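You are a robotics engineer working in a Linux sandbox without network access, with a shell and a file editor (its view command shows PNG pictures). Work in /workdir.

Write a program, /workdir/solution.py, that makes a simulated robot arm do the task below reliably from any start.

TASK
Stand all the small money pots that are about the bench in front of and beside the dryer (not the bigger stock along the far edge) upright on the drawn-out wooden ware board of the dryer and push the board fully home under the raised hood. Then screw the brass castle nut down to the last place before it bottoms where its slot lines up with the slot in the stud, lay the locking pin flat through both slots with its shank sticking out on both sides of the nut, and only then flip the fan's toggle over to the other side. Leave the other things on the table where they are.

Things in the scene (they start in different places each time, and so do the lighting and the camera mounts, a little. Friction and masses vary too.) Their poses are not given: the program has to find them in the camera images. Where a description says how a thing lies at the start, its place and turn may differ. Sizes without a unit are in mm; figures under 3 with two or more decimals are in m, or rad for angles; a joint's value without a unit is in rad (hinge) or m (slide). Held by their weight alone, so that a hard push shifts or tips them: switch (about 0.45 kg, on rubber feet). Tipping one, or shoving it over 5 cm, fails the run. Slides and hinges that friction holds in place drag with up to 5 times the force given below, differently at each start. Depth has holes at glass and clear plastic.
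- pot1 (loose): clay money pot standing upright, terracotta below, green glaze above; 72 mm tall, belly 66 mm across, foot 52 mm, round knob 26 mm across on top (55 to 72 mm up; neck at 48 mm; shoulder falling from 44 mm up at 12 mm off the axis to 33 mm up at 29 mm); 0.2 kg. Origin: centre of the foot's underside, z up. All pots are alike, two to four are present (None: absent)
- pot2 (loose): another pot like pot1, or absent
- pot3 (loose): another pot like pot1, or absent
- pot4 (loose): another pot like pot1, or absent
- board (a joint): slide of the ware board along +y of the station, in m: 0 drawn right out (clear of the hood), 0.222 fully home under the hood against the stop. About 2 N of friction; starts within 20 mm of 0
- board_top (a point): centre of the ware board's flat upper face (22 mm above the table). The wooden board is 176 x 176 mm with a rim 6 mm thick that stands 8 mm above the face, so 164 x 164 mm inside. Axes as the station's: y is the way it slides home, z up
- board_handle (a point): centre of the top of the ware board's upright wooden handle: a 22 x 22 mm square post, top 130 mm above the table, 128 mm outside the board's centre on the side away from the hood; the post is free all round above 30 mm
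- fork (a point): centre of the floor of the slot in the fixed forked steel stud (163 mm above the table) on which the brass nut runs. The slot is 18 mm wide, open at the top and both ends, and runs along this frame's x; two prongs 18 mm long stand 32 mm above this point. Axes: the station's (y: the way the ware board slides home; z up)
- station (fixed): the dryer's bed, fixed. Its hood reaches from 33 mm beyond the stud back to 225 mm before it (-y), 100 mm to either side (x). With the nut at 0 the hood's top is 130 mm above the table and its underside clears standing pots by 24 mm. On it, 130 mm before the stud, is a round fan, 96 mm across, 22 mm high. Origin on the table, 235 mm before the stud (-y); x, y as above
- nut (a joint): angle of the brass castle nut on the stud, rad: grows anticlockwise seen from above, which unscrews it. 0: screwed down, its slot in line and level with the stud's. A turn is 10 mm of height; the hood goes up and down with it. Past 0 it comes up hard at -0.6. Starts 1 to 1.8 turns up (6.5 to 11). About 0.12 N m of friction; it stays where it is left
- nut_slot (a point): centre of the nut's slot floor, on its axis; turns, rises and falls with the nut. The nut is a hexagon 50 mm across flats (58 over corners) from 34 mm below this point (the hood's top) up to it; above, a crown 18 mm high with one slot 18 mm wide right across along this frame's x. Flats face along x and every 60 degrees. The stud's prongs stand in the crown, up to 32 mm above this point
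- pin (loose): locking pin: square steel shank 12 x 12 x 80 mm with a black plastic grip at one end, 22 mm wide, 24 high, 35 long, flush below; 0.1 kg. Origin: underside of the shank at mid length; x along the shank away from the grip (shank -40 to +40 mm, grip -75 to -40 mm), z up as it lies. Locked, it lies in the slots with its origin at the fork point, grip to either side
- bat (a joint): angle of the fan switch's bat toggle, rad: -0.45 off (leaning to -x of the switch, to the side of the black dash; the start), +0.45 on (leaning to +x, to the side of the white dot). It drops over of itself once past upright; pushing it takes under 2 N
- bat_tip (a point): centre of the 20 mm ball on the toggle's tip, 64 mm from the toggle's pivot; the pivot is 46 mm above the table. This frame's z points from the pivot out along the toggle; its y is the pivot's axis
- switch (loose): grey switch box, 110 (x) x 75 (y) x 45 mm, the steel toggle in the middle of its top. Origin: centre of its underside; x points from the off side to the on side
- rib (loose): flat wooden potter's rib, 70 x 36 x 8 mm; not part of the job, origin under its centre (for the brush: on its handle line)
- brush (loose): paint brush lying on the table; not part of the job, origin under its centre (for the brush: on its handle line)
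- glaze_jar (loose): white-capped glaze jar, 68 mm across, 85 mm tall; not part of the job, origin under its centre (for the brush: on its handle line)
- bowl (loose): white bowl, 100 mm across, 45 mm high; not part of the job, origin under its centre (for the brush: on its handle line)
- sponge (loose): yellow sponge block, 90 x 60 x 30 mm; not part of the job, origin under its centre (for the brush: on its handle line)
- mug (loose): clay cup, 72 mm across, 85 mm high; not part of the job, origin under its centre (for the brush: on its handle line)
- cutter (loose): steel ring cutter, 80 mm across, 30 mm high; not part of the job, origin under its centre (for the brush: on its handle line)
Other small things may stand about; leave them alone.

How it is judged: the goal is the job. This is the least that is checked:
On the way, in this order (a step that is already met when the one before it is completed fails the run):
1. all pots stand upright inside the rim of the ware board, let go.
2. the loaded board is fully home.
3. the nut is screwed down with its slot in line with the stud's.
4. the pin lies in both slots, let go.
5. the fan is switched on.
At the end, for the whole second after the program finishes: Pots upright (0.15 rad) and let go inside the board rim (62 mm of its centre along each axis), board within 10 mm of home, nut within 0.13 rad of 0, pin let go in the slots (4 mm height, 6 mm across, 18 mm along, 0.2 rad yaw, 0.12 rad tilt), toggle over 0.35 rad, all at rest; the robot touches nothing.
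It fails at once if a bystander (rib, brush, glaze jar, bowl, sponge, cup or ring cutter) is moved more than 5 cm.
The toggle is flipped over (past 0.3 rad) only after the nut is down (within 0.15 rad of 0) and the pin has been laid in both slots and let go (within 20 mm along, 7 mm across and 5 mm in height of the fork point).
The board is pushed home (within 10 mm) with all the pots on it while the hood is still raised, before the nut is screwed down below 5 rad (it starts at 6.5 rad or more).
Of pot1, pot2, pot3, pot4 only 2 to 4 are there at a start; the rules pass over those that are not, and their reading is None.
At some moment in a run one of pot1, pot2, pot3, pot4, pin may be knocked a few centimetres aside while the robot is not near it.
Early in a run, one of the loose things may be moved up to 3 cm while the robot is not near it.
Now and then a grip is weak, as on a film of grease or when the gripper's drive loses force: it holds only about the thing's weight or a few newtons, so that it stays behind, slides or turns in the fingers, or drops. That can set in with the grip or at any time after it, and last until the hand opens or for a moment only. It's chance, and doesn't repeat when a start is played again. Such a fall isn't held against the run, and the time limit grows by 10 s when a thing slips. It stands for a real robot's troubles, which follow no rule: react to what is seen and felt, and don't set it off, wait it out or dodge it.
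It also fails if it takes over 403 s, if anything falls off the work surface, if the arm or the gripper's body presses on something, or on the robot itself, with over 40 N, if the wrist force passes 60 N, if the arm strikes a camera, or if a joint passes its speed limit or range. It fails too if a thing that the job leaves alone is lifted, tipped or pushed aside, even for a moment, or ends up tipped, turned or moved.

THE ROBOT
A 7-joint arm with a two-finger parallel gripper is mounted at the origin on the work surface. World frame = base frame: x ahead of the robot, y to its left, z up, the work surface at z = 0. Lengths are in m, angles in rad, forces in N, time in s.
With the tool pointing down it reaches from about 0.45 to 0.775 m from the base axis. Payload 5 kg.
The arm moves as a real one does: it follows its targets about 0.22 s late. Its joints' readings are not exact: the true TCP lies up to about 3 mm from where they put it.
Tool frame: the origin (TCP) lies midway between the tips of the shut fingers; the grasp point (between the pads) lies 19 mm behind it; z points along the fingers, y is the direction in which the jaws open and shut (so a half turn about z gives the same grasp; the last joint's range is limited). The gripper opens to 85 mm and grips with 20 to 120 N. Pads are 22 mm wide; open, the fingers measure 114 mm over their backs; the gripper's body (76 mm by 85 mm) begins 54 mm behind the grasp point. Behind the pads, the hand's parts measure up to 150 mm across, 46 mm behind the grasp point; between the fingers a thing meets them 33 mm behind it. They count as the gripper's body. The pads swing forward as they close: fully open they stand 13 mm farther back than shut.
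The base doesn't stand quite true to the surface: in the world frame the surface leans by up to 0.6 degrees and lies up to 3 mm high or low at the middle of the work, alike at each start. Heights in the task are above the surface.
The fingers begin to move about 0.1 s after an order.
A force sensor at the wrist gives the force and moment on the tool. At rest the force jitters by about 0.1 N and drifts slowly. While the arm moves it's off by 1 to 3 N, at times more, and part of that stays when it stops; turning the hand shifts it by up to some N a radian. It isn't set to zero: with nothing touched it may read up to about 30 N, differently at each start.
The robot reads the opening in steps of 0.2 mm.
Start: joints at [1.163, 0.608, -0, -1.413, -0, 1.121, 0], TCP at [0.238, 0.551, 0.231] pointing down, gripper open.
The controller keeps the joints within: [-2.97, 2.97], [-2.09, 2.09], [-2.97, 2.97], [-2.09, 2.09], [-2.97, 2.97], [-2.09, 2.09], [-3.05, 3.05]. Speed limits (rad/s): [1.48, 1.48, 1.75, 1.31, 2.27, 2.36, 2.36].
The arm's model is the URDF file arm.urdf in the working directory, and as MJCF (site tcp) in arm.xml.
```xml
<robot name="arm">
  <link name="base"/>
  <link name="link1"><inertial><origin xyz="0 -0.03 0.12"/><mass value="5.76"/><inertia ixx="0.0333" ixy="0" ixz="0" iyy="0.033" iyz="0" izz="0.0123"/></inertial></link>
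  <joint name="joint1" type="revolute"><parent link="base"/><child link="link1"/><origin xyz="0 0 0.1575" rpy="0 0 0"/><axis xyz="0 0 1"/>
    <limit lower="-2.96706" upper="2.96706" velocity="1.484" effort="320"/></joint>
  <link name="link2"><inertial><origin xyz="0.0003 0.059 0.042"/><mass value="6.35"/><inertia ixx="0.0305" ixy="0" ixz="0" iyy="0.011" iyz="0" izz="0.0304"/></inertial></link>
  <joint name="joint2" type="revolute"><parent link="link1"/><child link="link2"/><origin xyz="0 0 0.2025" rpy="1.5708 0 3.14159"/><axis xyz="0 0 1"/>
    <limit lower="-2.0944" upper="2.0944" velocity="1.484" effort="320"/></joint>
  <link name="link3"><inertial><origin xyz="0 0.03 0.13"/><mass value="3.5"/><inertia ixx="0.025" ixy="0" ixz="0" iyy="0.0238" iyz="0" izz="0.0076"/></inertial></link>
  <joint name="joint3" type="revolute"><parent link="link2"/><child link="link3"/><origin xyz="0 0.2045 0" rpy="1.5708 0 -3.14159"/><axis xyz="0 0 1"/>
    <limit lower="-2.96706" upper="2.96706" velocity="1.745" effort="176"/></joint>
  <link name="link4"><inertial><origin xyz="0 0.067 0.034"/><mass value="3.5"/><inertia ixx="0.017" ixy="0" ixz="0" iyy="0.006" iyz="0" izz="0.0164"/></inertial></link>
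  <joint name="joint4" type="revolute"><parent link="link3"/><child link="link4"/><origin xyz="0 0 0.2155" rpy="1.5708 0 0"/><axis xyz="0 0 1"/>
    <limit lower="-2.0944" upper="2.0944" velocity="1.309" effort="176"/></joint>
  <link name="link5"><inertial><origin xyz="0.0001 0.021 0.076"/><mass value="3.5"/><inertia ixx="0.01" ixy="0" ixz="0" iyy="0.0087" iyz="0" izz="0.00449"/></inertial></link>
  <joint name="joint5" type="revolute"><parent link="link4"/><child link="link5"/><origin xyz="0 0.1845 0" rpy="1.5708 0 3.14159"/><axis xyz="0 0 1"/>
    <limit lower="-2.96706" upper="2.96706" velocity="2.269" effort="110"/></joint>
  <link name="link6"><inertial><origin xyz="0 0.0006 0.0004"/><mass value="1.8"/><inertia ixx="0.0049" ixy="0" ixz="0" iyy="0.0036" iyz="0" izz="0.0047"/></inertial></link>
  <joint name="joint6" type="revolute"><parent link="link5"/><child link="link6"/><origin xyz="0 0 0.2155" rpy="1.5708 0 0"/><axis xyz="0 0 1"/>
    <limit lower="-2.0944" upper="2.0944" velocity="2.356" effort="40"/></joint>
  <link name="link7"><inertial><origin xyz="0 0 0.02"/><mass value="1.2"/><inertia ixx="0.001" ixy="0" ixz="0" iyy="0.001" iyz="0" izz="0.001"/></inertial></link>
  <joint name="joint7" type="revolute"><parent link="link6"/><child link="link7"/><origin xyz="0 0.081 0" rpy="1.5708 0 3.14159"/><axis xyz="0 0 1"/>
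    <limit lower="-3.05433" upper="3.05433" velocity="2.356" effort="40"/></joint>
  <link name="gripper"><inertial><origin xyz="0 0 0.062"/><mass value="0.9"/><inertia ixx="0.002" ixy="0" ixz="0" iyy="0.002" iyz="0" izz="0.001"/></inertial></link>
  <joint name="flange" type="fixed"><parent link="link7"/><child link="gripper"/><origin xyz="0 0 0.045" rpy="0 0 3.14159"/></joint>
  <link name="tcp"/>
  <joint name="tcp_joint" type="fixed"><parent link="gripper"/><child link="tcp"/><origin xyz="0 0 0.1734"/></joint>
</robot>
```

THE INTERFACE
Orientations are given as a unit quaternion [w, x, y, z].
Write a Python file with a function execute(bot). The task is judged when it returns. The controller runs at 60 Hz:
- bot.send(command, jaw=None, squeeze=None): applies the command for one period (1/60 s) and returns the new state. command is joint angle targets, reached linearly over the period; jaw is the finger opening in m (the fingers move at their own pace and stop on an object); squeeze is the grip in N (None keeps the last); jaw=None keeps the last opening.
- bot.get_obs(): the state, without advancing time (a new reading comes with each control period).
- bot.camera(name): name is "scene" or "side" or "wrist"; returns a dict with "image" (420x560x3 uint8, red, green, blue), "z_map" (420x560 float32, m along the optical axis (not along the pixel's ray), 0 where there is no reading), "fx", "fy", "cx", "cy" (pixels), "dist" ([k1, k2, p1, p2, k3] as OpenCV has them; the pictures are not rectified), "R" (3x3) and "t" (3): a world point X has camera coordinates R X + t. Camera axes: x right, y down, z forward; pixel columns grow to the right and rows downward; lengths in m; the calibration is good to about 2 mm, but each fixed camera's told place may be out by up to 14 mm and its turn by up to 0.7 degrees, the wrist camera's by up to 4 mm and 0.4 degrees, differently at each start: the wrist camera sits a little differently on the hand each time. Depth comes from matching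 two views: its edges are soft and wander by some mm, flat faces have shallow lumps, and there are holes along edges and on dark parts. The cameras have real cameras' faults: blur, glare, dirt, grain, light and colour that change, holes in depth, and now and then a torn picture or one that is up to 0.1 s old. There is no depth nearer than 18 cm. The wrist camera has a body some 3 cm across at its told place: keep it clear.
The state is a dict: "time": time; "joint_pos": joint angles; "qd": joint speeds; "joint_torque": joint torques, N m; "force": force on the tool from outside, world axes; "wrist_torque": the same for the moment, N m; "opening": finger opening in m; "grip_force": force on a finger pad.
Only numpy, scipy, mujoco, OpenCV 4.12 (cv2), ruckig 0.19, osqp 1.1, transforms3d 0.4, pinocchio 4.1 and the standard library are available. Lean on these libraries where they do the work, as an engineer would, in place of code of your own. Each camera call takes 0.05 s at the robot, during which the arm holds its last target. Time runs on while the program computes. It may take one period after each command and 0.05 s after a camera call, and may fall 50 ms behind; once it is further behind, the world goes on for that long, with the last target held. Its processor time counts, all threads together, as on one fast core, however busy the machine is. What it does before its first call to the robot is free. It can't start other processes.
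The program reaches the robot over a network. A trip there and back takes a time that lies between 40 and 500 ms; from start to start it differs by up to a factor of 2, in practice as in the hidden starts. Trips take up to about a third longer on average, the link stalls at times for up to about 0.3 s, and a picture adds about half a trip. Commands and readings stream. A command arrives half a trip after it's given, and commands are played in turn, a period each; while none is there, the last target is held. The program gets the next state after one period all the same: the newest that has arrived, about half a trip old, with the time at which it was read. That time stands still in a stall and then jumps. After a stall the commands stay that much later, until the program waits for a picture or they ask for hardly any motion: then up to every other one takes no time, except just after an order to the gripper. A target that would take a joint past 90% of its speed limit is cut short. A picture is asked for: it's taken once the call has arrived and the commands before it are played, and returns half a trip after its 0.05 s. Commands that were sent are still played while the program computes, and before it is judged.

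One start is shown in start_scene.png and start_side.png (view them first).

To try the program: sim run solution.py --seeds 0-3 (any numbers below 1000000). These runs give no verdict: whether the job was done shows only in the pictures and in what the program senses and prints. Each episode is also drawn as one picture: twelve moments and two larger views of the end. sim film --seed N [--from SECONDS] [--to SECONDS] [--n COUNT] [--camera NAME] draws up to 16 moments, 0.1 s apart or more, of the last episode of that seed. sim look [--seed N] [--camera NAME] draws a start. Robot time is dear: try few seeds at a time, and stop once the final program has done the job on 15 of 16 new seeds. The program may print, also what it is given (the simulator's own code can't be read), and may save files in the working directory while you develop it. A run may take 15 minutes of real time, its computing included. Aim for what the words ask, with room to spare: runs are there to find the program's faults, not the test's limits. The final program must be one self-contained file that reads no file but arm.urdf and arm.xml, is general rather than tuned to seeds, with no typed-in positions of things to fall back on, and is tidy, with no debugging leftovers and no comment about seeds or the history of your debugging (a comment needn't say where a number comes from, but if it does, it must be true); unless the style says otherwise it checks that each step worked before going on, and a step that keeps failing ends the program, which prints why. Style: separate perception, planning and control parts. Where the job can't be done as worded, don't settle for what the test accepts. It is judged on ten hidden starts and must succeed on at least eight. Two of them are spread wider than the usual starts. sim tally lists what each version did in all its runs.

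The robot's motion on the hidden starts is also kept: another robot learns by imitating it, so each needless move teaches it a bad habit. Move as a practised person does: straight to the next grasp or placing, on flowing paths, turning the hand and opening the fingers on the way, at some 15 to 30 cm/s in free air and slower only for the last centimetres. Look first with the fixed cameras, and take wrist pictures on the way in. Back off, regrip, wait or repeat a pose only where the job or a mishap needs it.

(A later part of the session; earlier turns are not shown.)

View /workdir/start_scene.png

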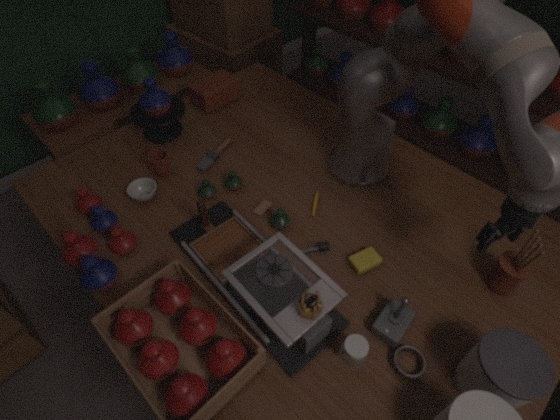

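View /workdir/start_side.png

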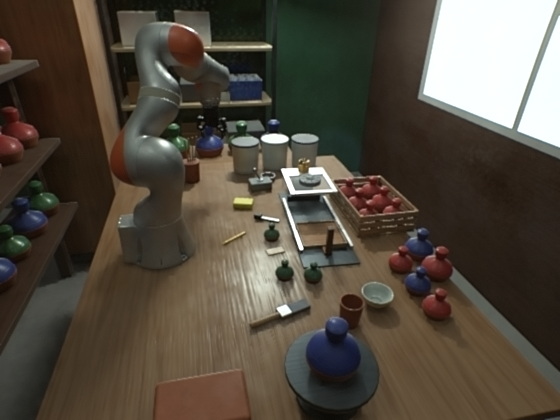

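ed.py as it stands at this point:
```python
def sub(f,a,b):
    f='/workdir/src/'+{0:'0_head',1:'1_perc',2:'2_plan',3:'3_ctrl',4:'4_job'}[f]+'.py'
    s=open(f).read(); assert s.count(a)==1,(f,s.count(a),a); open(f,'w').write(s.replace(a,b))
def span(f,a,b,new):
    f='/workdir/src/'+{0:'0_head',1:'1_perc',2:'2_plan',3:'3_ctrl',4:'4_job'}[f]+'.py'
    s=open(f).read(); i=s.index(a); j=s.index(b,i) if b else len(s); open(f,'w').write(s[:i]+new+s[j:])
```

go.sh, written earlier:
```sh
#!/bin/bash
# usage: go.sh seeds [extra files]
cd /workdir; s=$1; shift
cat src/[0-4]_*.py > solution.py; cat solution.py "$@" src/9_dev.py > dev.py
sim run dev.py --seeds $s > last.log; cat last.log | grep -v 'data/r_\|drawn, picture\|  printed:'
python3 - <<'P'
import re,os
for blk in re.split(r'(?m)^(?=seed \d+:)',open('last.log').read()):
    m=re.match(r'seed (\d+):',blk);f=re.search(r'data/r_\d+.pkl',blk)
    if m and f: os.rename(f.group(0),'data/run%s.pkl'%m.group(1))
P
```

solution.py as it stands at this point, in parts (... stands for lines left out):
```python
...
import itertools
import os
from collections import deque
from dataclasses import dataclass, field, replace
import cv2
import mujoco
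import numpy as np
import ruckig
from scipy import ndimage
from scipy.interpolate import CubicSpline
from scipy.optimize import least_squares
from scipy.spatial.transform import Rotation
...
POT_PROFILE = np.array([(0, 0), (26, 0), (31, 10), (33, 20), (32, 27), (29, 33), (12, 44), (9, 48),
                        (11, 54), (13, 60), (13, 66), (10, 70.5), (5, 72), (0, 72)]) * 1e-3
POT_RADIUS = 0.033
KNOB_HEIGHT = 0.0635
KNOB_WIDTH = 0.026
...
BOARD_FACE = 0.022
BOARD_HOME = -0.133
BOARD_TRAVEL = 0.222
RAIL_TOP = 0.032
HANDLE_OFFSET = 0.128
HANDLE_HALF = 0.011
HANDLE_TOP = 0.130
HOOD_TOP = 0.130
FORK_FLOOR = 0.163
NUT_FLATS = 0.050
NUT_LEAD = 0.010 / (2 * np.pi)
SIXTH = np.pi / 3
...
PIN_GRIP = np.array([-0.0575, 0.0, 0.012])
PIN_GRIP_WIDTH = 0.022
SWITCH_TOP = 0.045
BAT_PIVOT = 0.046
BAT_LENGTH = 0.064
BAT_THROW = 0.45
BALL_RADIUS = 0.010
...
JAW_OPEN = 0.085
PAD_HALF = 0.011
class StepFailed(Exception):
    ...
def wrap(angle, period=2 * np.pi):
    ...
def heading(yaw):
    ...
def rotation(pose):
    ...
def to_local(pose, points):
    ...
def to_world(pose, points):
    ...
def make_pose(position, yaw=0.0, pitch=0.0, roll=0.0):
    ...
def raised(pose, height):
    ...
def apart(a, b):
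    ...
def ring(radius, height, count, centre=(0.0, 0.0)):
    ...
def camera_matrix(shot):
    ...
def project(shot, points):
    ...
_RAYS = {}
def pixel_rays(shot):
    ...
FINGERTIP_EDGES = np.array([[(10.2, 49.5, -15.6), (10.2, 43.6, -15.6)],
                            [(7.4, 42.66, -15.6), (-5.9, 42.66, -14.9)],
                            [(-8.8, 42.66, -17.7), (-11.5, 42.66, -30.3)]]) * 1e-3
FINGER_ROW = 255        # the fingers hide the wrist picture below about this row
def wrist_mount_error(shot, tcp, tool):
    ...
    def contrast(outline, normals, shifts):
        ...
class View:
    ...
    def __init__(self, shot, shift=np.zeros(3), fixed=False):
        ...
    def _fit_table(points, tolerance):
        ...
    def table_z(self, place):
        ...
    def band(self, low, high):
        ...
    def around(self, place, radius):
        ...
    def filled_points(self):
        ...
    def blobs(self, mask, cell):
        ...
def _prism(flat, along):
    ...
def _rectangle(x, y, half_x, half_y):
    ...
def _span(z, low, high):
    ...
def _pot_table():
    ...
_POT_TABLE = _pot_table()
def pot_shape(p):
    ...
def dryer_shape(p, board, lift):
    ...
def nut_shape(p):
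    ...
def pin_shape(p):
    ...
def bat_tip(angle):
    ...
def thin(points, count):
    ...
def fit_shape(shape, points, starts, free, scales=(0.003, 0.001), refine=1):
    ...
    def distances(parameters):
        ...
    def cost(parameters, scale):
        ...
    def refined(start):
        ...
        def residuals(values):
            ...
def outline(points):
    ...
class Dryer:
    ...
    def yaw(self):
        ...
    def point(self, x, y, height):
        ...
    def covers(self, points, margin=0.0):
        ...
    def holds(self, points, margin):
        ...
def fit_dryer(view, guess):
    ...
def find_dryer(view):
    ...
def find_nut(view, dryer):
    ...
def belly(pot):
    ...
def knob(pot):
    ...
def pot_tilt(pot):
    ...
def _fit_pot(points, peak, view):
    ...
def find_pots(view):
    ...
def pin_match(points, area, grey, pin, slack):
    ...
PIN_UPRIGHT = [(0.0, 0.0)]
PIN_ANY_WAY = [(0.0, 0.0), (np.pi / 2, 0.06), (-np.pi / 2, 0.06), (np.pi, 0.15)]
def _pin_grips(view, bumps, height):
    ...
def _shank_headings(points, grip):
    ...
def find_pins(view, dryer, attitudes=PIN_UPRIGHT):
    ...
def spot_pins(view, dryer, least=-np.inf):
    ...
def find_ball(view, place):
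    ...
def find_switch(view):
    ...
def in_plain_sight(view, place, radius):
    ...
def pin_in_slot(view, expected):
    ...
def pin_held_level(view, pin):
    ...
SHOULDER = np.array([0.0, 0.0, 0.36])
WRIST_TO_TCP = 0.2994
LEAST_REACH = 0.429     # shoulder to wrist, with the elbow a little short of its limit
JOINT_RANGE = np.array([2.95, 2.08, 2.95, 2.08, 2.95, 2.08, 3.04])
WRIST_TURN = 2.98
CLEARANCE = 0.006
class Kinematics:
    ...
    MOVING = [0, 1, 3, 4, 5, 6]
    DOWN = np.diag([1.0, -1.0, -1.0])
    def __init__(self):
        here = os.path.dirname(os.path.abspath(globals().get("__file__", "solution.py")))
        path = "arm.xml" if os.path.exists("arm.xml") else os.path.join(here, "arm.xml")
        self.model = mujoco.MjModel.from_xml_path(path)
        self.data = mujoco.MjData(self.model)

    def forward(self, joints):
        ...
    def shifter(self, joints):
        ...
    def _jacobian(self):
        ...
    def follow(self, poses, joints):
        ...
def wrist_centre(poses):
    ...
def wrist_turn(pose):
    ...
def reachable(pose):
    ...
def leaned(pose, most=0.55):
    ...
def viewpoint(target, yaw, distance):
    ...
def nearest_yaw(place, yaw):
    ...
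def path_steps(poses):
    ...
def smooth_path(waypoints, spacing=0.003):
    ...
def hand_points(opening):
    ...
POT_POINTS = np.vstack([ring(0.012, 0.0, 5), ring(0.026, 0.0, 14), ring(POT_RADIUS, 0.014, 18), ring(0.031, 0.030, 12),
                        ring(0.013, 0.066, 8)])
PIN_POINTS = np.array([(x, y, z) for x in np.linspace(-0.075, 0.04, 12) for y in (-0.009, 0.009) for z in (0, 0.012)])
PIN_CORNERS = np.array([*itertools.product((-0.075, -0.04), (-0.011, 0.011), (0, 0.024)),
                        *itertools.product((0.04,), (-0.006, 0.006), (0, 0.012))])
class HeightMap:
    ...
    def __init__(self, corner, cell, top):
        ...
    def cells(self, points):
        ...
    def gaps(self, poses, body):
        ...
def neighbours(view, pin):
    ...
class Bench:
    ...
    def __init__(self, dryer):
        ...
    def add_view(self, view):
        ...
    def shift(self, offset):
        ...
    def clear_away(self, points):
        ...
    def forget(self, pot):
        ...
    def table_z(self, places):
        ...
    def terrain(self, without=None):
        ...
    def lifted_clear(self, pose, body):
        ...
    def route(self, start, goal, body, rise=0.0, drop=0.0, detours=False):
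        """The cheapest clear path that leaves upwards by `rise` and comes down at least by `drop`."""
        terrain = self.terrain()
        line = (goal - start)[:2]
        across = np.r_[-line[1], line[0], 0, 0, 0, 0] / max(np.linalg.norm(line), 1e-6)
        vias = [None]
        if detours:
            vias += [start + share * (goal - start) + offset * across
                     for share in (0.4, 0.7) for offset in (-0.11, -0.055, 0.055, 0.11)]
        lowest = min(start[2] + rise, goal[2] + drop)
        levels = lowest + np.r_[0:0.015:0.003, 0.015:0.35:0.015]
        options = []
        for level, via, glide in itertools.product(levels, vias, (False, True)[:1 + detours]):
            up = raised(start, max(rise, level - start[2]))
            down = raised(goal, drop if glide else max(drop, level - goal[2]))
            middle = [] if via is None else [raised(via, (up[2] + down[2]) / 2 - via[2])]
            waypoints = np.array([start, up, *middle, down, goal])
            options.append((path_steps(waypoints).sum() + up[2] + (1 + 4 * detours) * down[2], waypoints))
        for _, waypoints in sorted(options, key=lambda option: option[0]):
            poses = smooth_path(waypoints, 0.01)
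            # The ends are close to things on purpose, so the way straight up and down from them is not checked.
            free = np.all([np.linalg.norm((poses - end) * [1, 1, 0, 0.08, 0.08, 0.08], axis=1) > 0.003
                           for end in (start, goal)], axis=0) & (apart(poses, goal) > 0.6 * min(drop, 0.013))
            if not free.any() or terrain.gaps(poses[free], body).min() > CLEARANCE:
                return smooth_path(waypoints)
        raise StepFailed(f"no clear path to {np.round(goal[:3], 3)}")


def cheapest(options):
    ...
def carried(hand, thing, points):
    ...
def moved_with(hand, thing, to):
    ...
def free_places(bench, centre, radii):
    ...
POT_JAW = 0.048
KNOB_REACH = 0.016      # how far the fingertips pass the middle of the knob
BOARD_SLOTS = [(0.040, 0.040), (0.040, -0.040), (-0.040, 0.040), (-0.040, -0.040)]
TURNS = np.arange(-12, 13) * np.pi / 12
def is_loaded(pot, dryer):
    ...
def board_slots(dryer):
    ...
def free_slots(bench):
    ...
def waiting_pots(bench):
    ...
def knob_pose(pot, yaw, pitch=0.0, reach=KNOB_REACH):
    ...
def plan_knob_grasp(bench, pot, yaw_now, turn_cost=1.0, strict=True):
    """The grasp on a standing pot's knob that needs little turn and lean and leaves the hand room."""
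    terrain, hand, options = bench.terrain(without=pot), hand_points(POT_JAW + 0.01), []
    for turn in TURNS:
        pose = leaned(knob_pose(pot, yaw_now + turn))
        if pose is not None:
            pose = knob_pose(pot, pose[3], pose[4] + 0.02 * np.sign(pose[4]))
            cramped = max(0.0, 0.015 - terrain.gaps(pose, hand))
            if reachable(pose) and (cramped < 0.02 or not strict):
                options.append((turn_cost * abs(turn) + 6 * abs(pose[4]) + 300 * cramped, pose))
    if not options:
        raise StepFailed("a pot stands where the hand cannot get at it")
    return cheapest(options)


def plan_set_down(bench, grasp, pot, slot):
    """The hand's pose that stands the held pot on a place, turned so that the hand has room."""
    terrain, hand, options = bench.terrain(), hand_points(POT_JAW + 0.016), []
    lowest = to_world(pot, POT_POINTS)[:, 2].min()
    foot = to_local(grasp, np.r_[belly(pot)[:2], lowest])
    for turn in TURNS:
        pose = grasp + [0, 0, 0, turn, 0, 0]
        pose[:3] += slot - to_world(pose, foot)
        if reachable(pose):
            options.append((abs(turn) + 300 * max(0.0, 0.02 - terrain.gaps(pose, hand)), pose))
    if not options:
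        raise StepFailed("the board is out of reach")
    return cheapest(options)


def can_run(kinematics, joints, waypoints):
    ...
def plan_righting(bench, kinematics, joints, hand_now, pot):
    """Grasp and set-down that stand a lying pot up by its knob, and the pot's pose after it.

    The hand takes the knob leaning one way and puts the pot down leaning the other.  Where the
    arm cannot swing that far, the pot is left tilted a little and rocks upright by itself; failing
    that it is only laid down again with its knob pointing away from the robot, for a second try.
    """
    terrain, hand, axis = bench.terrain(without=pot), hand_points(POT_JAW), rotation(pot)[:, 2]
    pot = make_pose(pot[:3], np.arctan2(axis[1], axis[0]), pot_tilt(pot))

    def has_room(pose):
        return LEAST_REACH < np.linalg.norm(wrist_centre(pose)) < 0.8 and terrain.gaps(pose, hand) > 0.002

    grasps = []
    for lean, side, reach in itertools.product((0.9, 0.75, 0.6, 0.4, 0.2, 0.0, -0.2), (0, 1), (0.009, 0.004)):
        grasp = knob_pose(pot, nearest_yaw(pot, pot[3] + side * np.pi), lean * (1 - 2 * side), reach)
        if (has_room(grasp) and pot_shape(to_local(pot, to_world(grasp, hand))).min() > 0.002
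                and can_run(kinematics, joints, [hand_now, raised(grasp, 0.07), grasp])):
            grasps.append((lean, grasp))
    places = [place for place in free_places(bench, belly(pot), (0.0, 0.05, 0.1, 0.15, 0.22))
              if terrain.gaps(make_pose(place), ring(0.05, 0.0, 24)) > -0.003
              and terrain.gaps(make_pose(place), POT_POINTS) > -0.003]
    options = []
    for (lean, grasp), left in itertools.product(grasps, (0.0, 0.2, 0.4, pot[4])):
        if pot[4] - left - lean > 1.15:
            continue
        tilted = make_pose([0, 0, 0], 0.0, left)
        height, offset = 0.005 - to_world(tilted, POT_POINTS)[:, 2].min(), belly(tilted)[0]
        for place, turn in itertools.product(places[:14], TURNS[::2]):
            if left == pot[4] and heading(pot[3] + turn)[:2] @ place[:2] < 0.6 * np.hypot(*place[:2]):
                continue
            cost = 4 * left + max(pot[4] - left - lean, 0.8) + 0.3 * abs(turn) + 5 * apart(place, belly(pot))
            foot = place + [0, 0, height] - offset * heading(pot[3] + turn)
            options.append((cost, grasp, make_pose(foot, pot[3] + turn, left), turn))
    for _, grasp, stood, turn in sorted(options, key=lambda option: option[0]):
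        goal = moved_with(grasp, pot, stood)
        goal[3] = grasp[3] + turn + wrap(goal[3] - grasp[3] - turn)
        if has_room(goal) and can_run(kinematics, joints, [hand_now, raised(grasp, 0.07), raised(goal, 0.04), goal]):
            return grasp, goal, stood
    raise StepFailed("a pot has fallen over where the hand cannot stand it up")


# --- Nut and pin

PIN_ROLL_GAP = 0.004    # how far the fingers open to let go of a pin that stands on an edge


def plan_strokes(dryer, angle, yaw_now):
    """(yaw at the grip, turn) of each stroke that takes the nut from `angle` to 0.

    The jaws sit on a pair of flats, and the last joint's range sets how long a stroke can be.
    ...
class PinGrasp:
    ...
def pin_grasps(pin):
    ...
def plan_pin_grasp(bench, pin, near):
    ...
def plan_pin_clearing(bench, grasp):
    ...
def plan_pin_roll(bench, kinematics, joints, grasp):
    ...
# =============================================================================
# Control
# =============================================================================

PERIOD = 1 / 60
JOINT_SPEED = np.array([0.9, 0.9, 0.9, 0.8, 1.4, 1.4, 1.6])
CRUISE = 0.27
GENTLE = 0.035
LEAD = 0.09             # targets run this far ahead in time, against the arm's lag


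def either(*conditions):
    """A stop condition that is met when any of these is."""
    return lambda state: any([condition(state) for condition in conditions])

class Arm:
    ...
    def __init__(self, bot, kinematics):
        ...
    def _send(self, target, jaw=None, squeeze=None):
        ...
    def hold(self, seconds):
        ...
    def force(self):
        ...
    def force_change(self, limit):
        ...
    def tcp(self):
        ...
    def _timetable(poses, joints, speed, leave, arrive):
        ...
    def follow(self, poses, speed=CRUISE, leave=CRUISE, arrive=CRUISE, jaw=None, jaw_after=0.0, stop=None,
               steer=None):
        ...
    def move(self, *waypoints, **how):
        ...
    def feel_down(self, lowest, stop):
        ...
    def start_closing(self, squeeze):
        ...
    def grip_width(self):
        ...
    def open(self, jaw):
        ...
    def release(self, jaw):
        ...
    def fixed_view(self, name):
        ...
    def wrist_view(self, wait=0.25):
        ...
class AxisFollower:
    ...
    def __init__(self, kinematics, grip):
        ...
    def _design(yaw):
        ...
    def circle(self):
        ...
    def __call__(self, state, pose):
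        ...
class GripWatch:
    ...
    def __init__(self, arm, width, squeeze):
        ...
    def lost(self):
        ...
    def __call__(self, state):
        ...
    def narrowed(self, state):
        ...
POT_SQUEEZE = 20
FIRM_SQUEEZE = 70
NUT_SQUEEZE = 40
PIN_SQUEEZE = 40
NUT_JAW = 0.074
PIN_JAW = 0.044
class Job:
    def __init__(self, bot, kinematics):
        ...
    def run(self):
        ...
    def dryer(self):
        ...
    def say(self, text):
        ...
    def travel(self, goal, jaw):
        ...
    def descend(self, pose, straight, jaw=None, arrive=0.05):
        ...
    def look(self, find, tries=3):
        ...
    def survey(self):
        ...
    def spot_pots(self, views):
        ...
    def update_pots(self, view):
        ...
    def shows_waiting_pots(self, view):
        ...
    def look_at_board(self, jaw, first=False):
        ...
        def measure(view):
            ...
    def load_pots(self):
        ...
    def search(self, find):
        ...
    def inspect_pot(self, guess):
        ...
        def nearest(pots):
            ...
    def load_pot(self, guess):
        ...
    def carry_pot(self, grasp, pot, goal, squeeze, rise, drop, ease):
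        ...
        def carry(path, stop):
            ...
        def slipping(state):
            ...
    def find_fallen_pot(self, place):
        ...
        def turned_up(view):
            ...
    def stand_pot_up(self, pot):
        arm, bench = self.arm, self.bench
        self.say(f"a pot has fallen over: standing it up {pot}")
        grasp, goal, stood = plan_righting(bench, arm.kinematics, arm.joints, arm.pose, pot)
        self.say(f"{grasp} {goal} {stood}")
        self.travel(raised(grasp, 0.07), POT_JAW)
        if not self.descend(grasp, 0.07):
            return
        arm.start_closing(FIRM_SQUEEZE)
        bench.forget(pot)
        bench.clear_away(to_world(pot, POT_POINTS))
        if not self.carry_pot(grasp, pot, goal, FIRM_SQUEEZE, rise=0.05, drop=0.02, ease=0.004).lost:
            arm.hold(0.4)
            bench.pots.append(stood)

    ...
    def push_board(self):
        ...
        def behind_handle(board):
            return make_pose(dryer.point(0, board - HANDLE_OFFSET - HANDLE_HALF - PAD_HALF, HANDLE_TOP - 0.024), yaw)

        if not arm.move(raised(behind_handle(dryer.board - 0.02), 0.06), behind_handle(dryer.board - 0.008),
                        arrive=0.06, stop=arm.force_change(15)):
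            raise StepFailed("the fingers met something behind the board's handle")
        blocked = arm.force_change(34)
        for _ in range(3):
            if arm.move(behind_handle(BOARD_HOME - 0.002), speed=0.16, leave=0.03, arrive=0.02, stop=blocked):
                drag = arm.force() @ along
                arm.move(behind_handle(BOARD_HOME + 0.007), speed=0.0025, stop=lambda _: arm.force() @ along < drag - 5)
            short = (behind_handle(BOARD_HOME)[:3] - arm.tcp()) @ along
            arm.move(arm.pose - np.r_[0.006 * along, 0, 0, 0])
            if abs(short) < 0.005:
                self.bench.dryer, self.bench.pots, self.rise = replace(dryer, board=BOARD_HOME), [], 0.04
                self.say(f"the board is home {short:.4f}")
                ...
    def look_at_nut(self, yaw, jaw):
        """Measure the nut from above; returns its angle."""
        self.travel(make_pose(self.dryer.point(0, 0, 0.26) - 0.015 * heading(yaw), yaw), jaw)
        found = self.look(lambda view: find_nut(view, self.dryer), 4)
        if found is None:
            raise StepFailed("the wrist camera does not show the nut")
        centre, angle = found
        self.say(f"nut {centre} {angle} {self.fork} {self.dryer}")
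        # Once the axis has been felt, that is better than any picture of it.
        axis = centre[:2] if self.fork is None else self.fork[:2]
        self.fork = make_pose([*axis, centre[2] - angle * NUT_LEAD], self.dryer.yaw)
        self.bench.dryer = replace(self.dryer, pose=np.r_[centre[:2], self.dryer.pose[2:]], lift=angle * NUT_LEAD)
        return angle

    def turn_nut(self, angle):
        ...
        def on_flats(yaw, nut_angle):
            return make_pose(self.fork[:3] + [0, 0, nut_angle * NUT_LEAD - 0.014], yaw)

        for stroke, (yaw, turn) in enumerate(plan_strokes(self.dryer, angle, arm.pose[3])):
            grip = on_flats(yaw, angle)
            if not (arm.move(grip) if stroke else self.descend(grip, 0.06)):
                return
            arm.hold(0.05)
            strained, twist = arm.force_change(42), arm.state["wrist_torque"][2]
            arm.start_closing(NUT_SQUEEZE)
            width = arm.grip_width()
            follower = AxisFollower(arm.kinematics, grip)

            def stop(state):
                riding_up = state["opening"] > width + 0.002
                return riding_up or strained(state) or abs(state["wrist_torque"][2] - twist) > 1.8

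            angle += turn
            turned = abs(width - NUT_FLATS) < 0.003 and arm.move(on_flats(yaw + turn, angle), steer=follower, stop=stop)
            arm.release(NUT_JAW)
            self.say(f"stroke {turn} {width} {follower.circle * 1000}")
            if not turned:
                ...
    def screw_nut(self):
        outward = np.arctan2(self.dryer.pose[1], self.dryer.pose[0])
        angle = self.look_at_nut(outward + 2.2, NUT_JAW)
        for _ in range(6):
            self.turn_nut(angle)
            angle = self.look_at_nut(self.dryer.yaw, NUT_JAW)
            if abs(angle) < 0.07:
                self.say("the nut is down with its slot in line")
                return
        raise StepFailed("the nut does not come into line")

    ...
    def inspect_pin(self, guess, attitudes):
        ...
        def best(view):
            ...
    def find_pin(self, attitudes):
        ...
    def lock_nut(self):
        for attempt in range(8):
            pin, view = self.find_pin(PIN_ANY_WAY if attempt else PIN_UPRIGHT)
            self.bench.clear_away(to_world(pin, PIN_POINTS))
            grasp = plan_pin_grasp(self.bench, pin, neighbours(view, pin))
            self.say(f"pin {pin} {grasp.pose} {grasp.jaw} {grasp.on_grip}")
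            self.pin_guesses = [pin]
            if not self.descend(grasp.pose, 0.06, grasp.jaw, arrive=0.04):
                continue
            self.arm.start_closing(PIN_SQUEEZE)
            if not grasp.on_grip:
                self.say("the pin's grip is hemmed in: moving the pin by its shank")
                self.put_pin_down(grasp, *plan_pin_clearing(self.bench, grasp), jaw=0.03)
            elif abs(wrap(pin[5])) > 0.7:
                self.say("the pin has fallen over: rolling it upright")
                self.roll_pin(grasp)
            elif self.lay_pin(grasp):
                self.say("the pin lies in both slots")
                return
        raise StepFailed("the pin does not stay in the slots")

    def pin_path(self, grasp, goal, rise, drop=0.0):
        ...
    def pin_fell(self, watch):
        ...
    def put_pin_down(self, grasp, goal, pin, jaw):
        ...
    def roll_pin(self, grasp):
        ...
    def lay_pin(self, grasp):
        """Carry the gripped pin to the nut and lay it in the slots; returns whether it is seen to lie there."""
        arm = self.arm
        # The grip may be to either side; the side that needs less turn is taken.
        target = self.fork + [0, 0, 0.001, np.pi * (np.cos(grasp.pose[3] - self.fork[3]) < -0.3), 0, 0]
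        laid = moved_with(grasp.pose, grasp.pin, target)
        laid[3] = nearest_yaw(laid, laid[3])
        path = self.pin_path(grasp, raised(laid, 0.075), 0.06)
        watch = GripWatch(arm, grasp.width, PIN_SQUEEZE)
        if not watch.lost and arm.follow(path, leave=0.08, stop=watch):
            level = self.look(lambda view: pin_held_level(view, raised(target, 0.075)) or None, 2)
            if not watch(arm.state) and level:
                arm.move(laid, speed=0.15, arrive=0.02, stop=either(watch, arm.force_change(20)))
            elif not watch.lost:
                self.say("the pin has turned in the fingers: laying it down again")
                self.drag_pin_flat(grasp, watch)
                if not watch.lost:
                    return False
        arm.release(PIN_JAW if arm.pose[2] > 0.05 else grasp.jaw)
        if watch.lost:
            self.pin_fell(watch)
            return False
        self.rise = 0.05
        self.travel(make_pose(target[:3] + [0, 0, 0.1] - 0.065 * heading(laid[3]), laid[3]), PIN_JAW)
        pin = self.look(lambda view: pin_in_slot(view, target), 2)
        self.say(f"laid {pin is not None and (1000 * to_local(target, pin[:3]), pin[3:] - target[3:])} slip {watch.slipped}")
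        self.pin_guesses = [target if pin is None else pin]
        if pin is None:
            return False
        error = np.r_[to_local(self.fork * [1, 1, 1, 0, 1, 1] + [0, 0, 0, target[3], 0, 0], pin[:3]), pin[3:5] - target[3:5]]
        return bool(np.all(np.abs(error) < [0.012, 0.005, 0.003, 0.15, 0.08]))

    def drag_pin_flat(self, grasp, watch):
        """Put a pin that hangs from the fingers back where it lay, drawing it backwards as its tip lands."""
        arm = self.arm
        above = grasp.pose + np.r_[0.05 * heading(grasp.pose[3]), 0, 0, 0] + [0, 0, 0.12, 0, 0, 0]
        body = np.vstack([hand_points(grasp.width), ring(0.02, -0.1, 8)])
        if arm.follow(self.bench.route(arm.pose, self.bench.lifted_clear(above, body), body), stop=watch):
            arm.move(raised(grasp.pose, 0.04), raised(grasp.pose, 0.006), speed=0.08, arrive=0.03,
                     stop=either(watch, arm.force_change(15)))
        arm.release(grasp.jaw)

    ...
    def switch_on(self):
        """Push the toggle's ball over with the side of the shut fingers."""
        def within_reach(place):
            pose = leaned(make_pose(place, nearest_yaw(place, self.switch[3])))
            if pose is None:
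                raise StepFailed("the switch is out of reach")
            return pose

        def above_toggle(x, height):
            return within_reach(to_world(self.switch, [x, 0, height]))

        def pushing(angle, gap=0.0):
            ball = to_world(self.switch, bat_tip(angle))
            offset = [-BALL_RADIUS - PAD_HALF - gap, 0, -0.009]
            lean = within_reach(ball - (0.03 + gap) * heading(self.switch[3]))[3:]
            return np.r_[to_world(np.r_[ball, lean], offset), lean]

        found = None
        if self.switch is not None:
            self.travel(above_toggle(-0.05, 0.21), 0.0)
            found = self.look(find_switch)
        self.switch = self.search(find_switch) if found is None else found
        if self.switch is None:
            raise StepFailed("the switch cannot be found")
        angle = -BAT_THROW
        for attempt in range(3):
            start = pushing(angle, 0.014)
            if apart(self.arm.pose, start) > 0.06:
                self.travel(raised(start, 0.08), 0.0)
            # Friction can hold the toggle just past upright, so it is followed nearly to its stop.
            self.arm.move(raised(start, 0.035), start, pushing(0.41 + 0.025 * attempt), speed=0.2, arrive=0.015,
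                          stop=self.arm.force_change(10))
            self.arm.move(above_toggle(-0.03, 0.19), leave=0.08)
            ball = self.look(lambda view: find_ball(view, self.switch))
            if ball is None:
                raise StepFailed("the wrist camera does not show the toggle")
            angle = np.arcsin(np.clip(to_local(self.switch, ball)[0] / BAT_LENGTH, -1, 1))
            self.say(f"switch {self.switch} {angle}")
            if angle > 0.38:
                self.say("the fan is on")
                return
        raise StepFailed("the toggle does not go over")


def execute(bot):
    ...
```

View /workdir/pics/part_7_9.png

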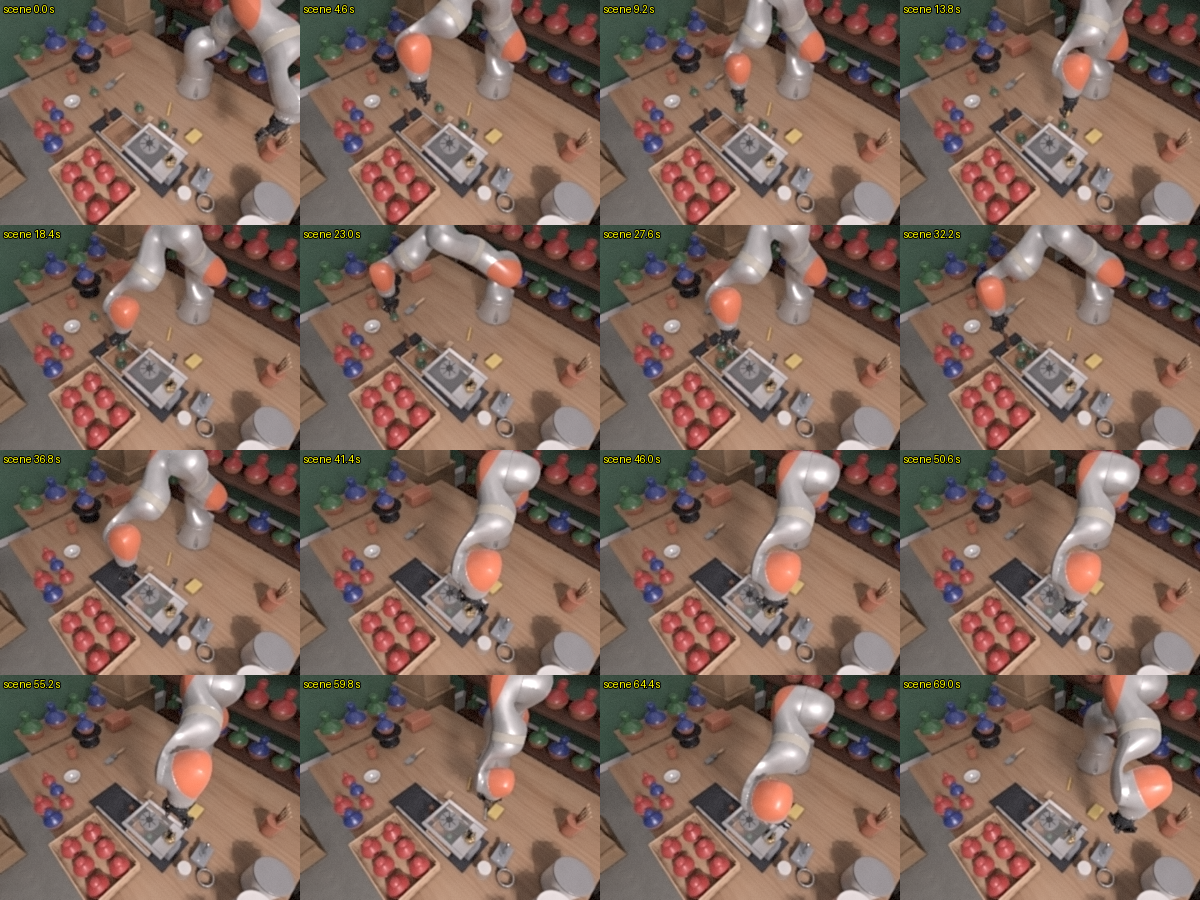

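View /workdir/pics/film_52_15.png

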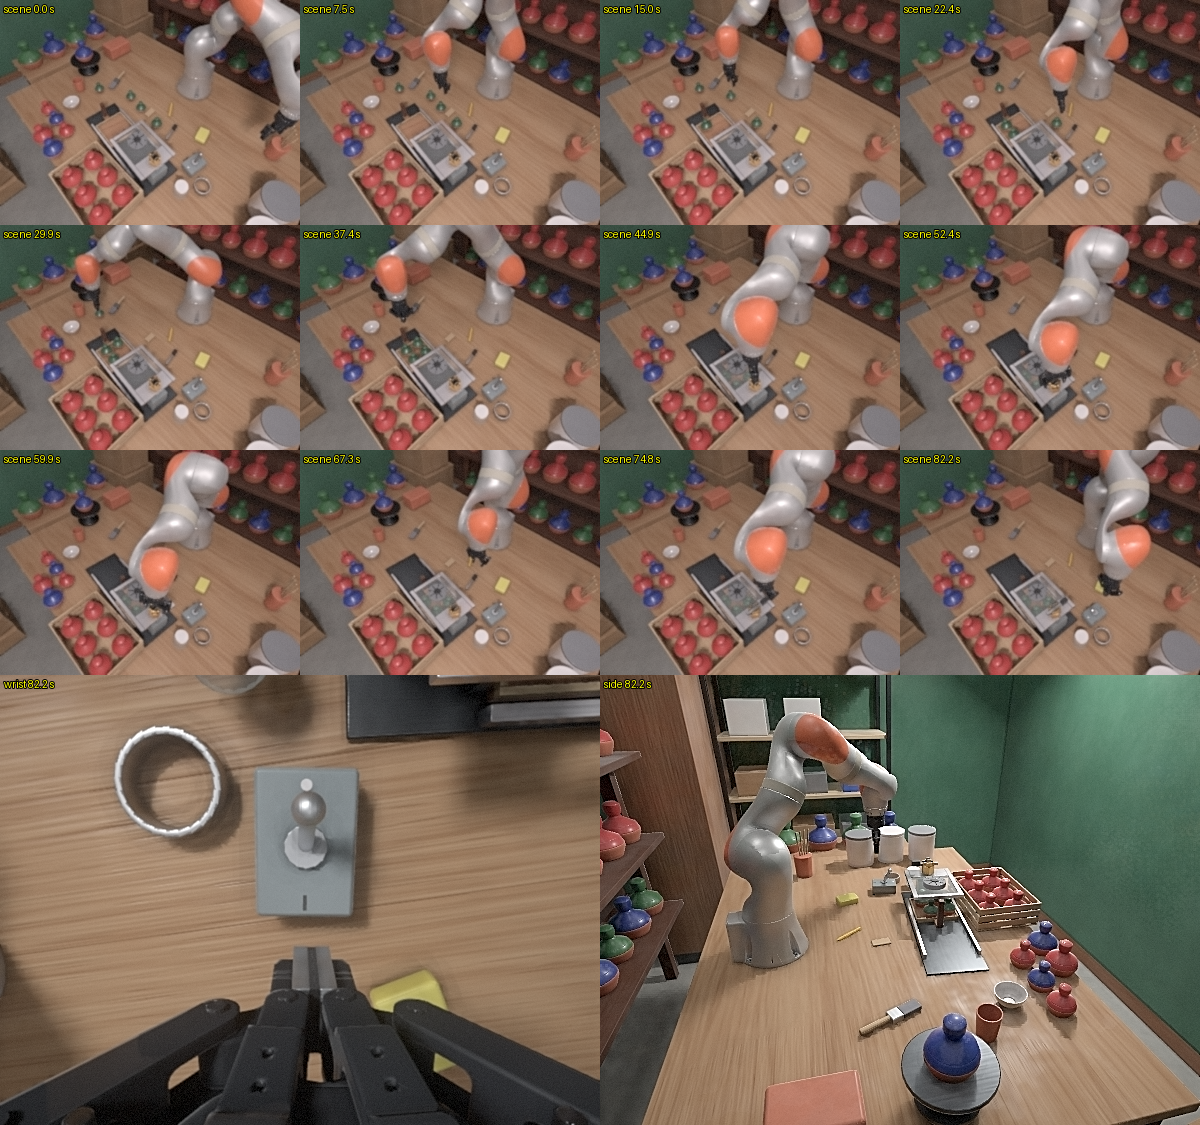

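```bash
cd /workdir && sim film --seed 9 --from 54.5 --to 62 --n 16 --camera wrist
```

View /workdir/pics/part_8_9.png

```text
picture: /workdir/pics/part_8_9.png
```

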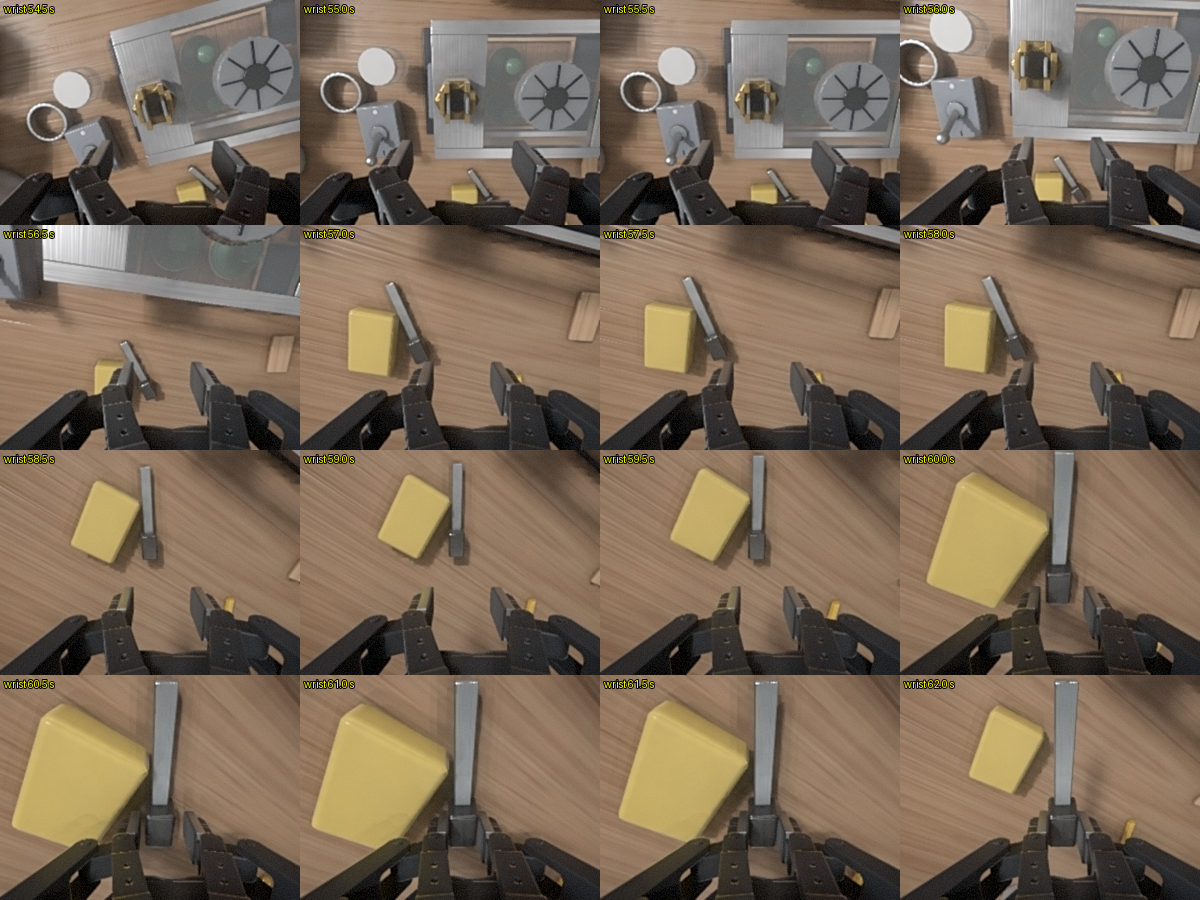

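```bash
cd /workdir && python3 - <<'E'
from ed import *
span(2,'    for turn in TURNS:\n        pose = leaned(knob_pose','    if not options:\n        raise StepFailed("a pot stands','''    for turn in TURNS:
        least = leaned(knob_pose(pot, yaw_now + turn))
        if least is None:
            continue
        for lean in (0.0, -0.15, 0.15, -0.3, 0.3):
            pose = knob_pose(pot, least[3], least[4] + 0.02 * np.sign(least[4]) + lean)
            cramped = max(0.0, 0.015 - terrain.gaps(pose, hand))
            if reachable(pose) and abs(pose[4]) < 0.6 and (cramped < 0.02 or not strict):
                options.append((turn_cost * abs(turn) + 6 * abs(pose[4]) + 8 * abs(lean) + 300 * cramped, pose))
                if cramped == 0:
                    break
''')
sub(0,'import os\n','')
sub(2,'''        here = os.path.dirname(os.path.abspath(globals().get("__file__", "solution.py")))
        path = "arm.xml" if os.path.exists("arm.xml") else os.path.join(here, "arm.xml")
        self.model = mujoco.MjModel.from_xml_path(path)
''','''        self.model = mujoco.MjModel.from_xml_path("arm.xml")
''')
sub(4,'''standing it up {pot}")''','''standing it up")''')
sub(4,'''f"a pot has fallen over''','''"a pot has fallen over''')
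sub(4,'''        self.say(f"{grasp} {goal} {stood}")\n''','')
sub(4,'''f"the board is home {short:.4f}"''','''f"the board is home (within {1000 * abs(short):.1f} mm)"''')
sub(4,'''        self.say(f"nut {centre} {angle} {self.fork} {self.dryer}")\n''','')
sub(4,'''            self.say(f"stroke {turn} {width} {follower.circle * 1000}")\n''','')
sub(4,'''"the nut is down with its slot in line"''','''f"the nut is down with its slot in line (within {abs(angle):.2f} rad)"''')
sub(4,'''            self.say(f"pin {pin} {grasp.pose} {grasp.jaw} {grasp.on_grip}")\n''','')
sub(4,'''            self.say(f"switch {self.switch} {angle}")\n''','')
sub(4,'''"the fan is on"''','''f"the fan is on (toggle at {angle:.2f} rad)"''')
sub(4,'''            elif self.lay_pin(grasp):
                self.say("the pin lies in both slots")
                return
''','''            elif self.lay_pin(grasp):
                return
''')
span(4,'        self.rise = 0.05\n        self.travel(make_pose(target','    def drag_pin_flat','''        self.rise = 0.05
        self.travel(make_pose(target[:3] + [0, 0, 0.1] - 0.065 * heading(laid[3]), laid[3]), PIN_JAW)
        return self.check_pin(raised(target, -0.001))

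    def check_pin(self, locked):
        """Whether the wrist camera shows the pin at its locked pose."""
        pin = self.look(lambda view: pin_in_slot(view, locked), 2)
        self.pin_guesses = [locked if pin is None else pin]
        if pin is not None:
            offset, turn = to_local(locked, pin[:3]), (pin - locked)[3:5]
            if np.all(np.abs(np.r_[offset, turn]) < [0.010, 0.005, 0.003, 0.15, 0.08]):
                self.say(f"the pin lies in both slots (within {1000 * np.linalg.norm(offset):.1f} mm)")
                return True
        self.say("the pin does not lie in the slots")
        return False

''')
sub(4,'''                return
        raise StepFailed("the toggle does not go over")''','''                return
            self.say("the toggle has not gone over")
        raise StepFailed("the toggle does not go over")''')
sub(4,'''                return
        raise StepFailed("the nut does not come into line")''','''                return
            self.say(f"the nut is still {angle:.2f} rad out")
        raise StepFailed("the nut does not come into line")''')
E
cat src/[0-4]_*.py > solution.py; awk 'length>120{print FILENAME": "FNR": "$0}' src/[0-4]_*.py
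python3 - <<'E'
import ast,re
s=open('/workdir/solution.py').read();t=ast.parse(s)
names=set()
for n in ast.walk(t):
    if isinstance(n,(ast.FunctionDef,ast.ClassDef)): names.add(n.name)
    if isinstance(n,ast.Name) and isinstance(n.ctx,ast.Store): names.add(n.id)
    if isinstance(n,ast.Attribute) and isinstance(n.ctx,ast.Store): names.add(n.attr)
    if isinstance(n,ast.alias): names.add(n.asname or n.name)
print([n for n in names if len(re.findall(r'\b'+n+r'\b',s))<2])
for f in ast.walk(t):
    if isinstance(f,ast.FunctionDef):
        st={n.id for n in ast.walk(f) if isinstance(n,ast.Name) and isinstance(n.ctx,ast.Store)}|{a.arg for a in f.args.args}
        ld={n.id for n in ast.walk(f) if isinstance(n,ast.Name) and isinstance(n.ctx,ast.Load)}
        u=st-ld-{'_','self'}
        if u: print(f.name,u)
E
```

```text
src/2_plan.py: 446:     for first, count, sixths in itertools.product(flats[np.abs(flats - outward) < WRIST_TURN], (1, 2, 3, 4), range(1, 6)):
src/2_plan.py: 480:         for pitch, (left, right) in itertools.product(leans, [(0.011, 0.011), (0.006, 0.006), (0.0035, 0.008), (0.008, 0.0035)]):
src/2_plan.py: 507:         if (later is not None and np.linalg.norm(wrist_centre(pose)) > LEAST_REACH and terrain.gaps(pin, PIN_POINTS) > -0.002
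['execute', 'control_interface', 'GENTLE', 'current_position', 'max_velocity', 'target_position']
```

```bash
cd /workdir && python3 - <<'E'
from ed import *
sub(3,'GENTLE = 0.035\n','')
sub(2,'''    options = []
    for first, count, sixths in itertools.product(flats[np.abs(flats - outward) < WRIST_TURN], (1, 2, 3, 4), range(1, 6)):''','''    flats, options = flats[np.abs(flats - outward) < WRIST_TURN], []
    for first, count, sixths in itertools.product(flats, (1, 2, 3, 4), range(1, 6)):''')
sub(2,'''        for pitch, (left, right) in itertools.product(leans, [(0.011, 0.011), (0.006, 0.006), (0.0035, 0.008), (0.008, 0.0035)]):''','''        for pitch, (left, right) in itertools.product(leans, PIN_SIDE_GAPS):''')
sub(2,'''PIN_ROLL_GAP = 0.004 ''','''PIN_SIDE_GAPS = [(0.011, 0.011), (0.006, 0.006), (0.0035, 0.008), (0.008, 0.0035)]     # from pin to open pads
PIN_ROLL_GAP = 0.004 ''')
sub(2,'''        if (later is not None and np.linalg.norm(wrist_centre(pose)) > LEAST_REACH and terrain.gaps(pin, PIN_POINTS) > -0.002
''','''        if (later is not None and np.linalg.norm(wrist_centre(pose)) > LEAST_REACH
                and terrain.gaps(pin, PIN_POINTS) > -0.002
''')
E
./go.sh 9,13,16,17
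```

```text
seed 9: ran (74.04 s, 1.48 s of it while the program computed)
  peaks (forces smoothed over 0.04 s; joint_speed as a share of its limit): {'wrist_N': 21.52, 'joint_speed': 0.68}
       0.0 s  found the dryer and 3 pots
      11.4 s  set a pot on the board
      18.6 s  set a pot on the board
      26.6 s  set a pot on the board
      28.9 s  3 pots stand on the board
      37.3 s  the board is home (within 1.1 mm)
      54.8 s  the nut is down with its slot in line (within 0.00 rad)
      66.4 s  the pin lies in both slots (within 0.4 mm)
      72.3 s  the fan is on (toggle at 0.45 rad)
seed 13: ran (81.22 s, 1.97 s of it while the program computed)
  peaks (forces smoothed over 0.04 s; joint_speed as a share of its limit): {'wrist_N': 22.77, 'joint_speed': 0.68}
       0.0 s  found the dryer and 4 pots
      11.5 s  set a pot on the board
      18.8 s  set a pot on the board
      25.8 s  set a pot on the board
      32.5 s  set a pot on the board
      34.5 s  4 pots stand on the board
      42.0 s  the board is home (within 1.2 mm)
      63.2 s  the nut is down with its slot in line (within 0.01 rad)
      73.2 s  the pin lies in both slots (within 1.3 mm)
      79.6 s  the fan is on (toggle at 0.44 rad)
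seed 16: ran (84.48 s, 2.09 s of it while the program computed)
  peaks (forces smoothed over 0.04 s; joint_speed as a share of its limit): {'wrist_N': 26.99, 'joint_speed': 0.68}
       0.0 s  found the dryer and 4 pots
      11.5 s  set a pot on the board
      19.5 s  set a pot on the board
      26.7 s  set a pot on the board
      34.9 s  set a pot on the board
      36.4 s  4 pots stand on the board
      43.9 s  the board is home (within 0.4 mm)
      66.0 s  the nut is down with its slot in line (within 0.02 rad)
      76.7 s  the pin lies in both slots (within 1.0 mm)
      82.7 s  the fan is on (toggle at 0.45 rad)
seed 17: ran (82.03 s, 2.27 s of it while the program computed)
  peaks (forces smoothed over 0.04 s; joint_speed as a share of its limit): {'wrist_N': 25.96, 'joint_speed': 0.68}
       0.0 s  found the dryer and 4 pots
      12.1 s  set a pot on the board
      19.5 s  set a pot on the board
      25.2 s  the pot has slid in the fingers
      27.6 s  set a pot on the board
      37.2 s  set a pot on the board
      38.7 s  4 pots stand on the board
      46.3 s  the board is home (within 0.8 mm)
      63.8 s  the nut is down with its slot in line (within 0.01 rad)
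      74.0 s  the pin lies in both slots (within 0.8 mm)
      80.3 s  the fan is on (toggle at 0.45 rad)
4 run
version 16, dev.py: 4 runs, on seeds 9,13,16-17; peak wrist force 27 N, highest fall 0 mm, largest shift of a thing to be left alone 16 mm
The program as it stands hasn't run.
```

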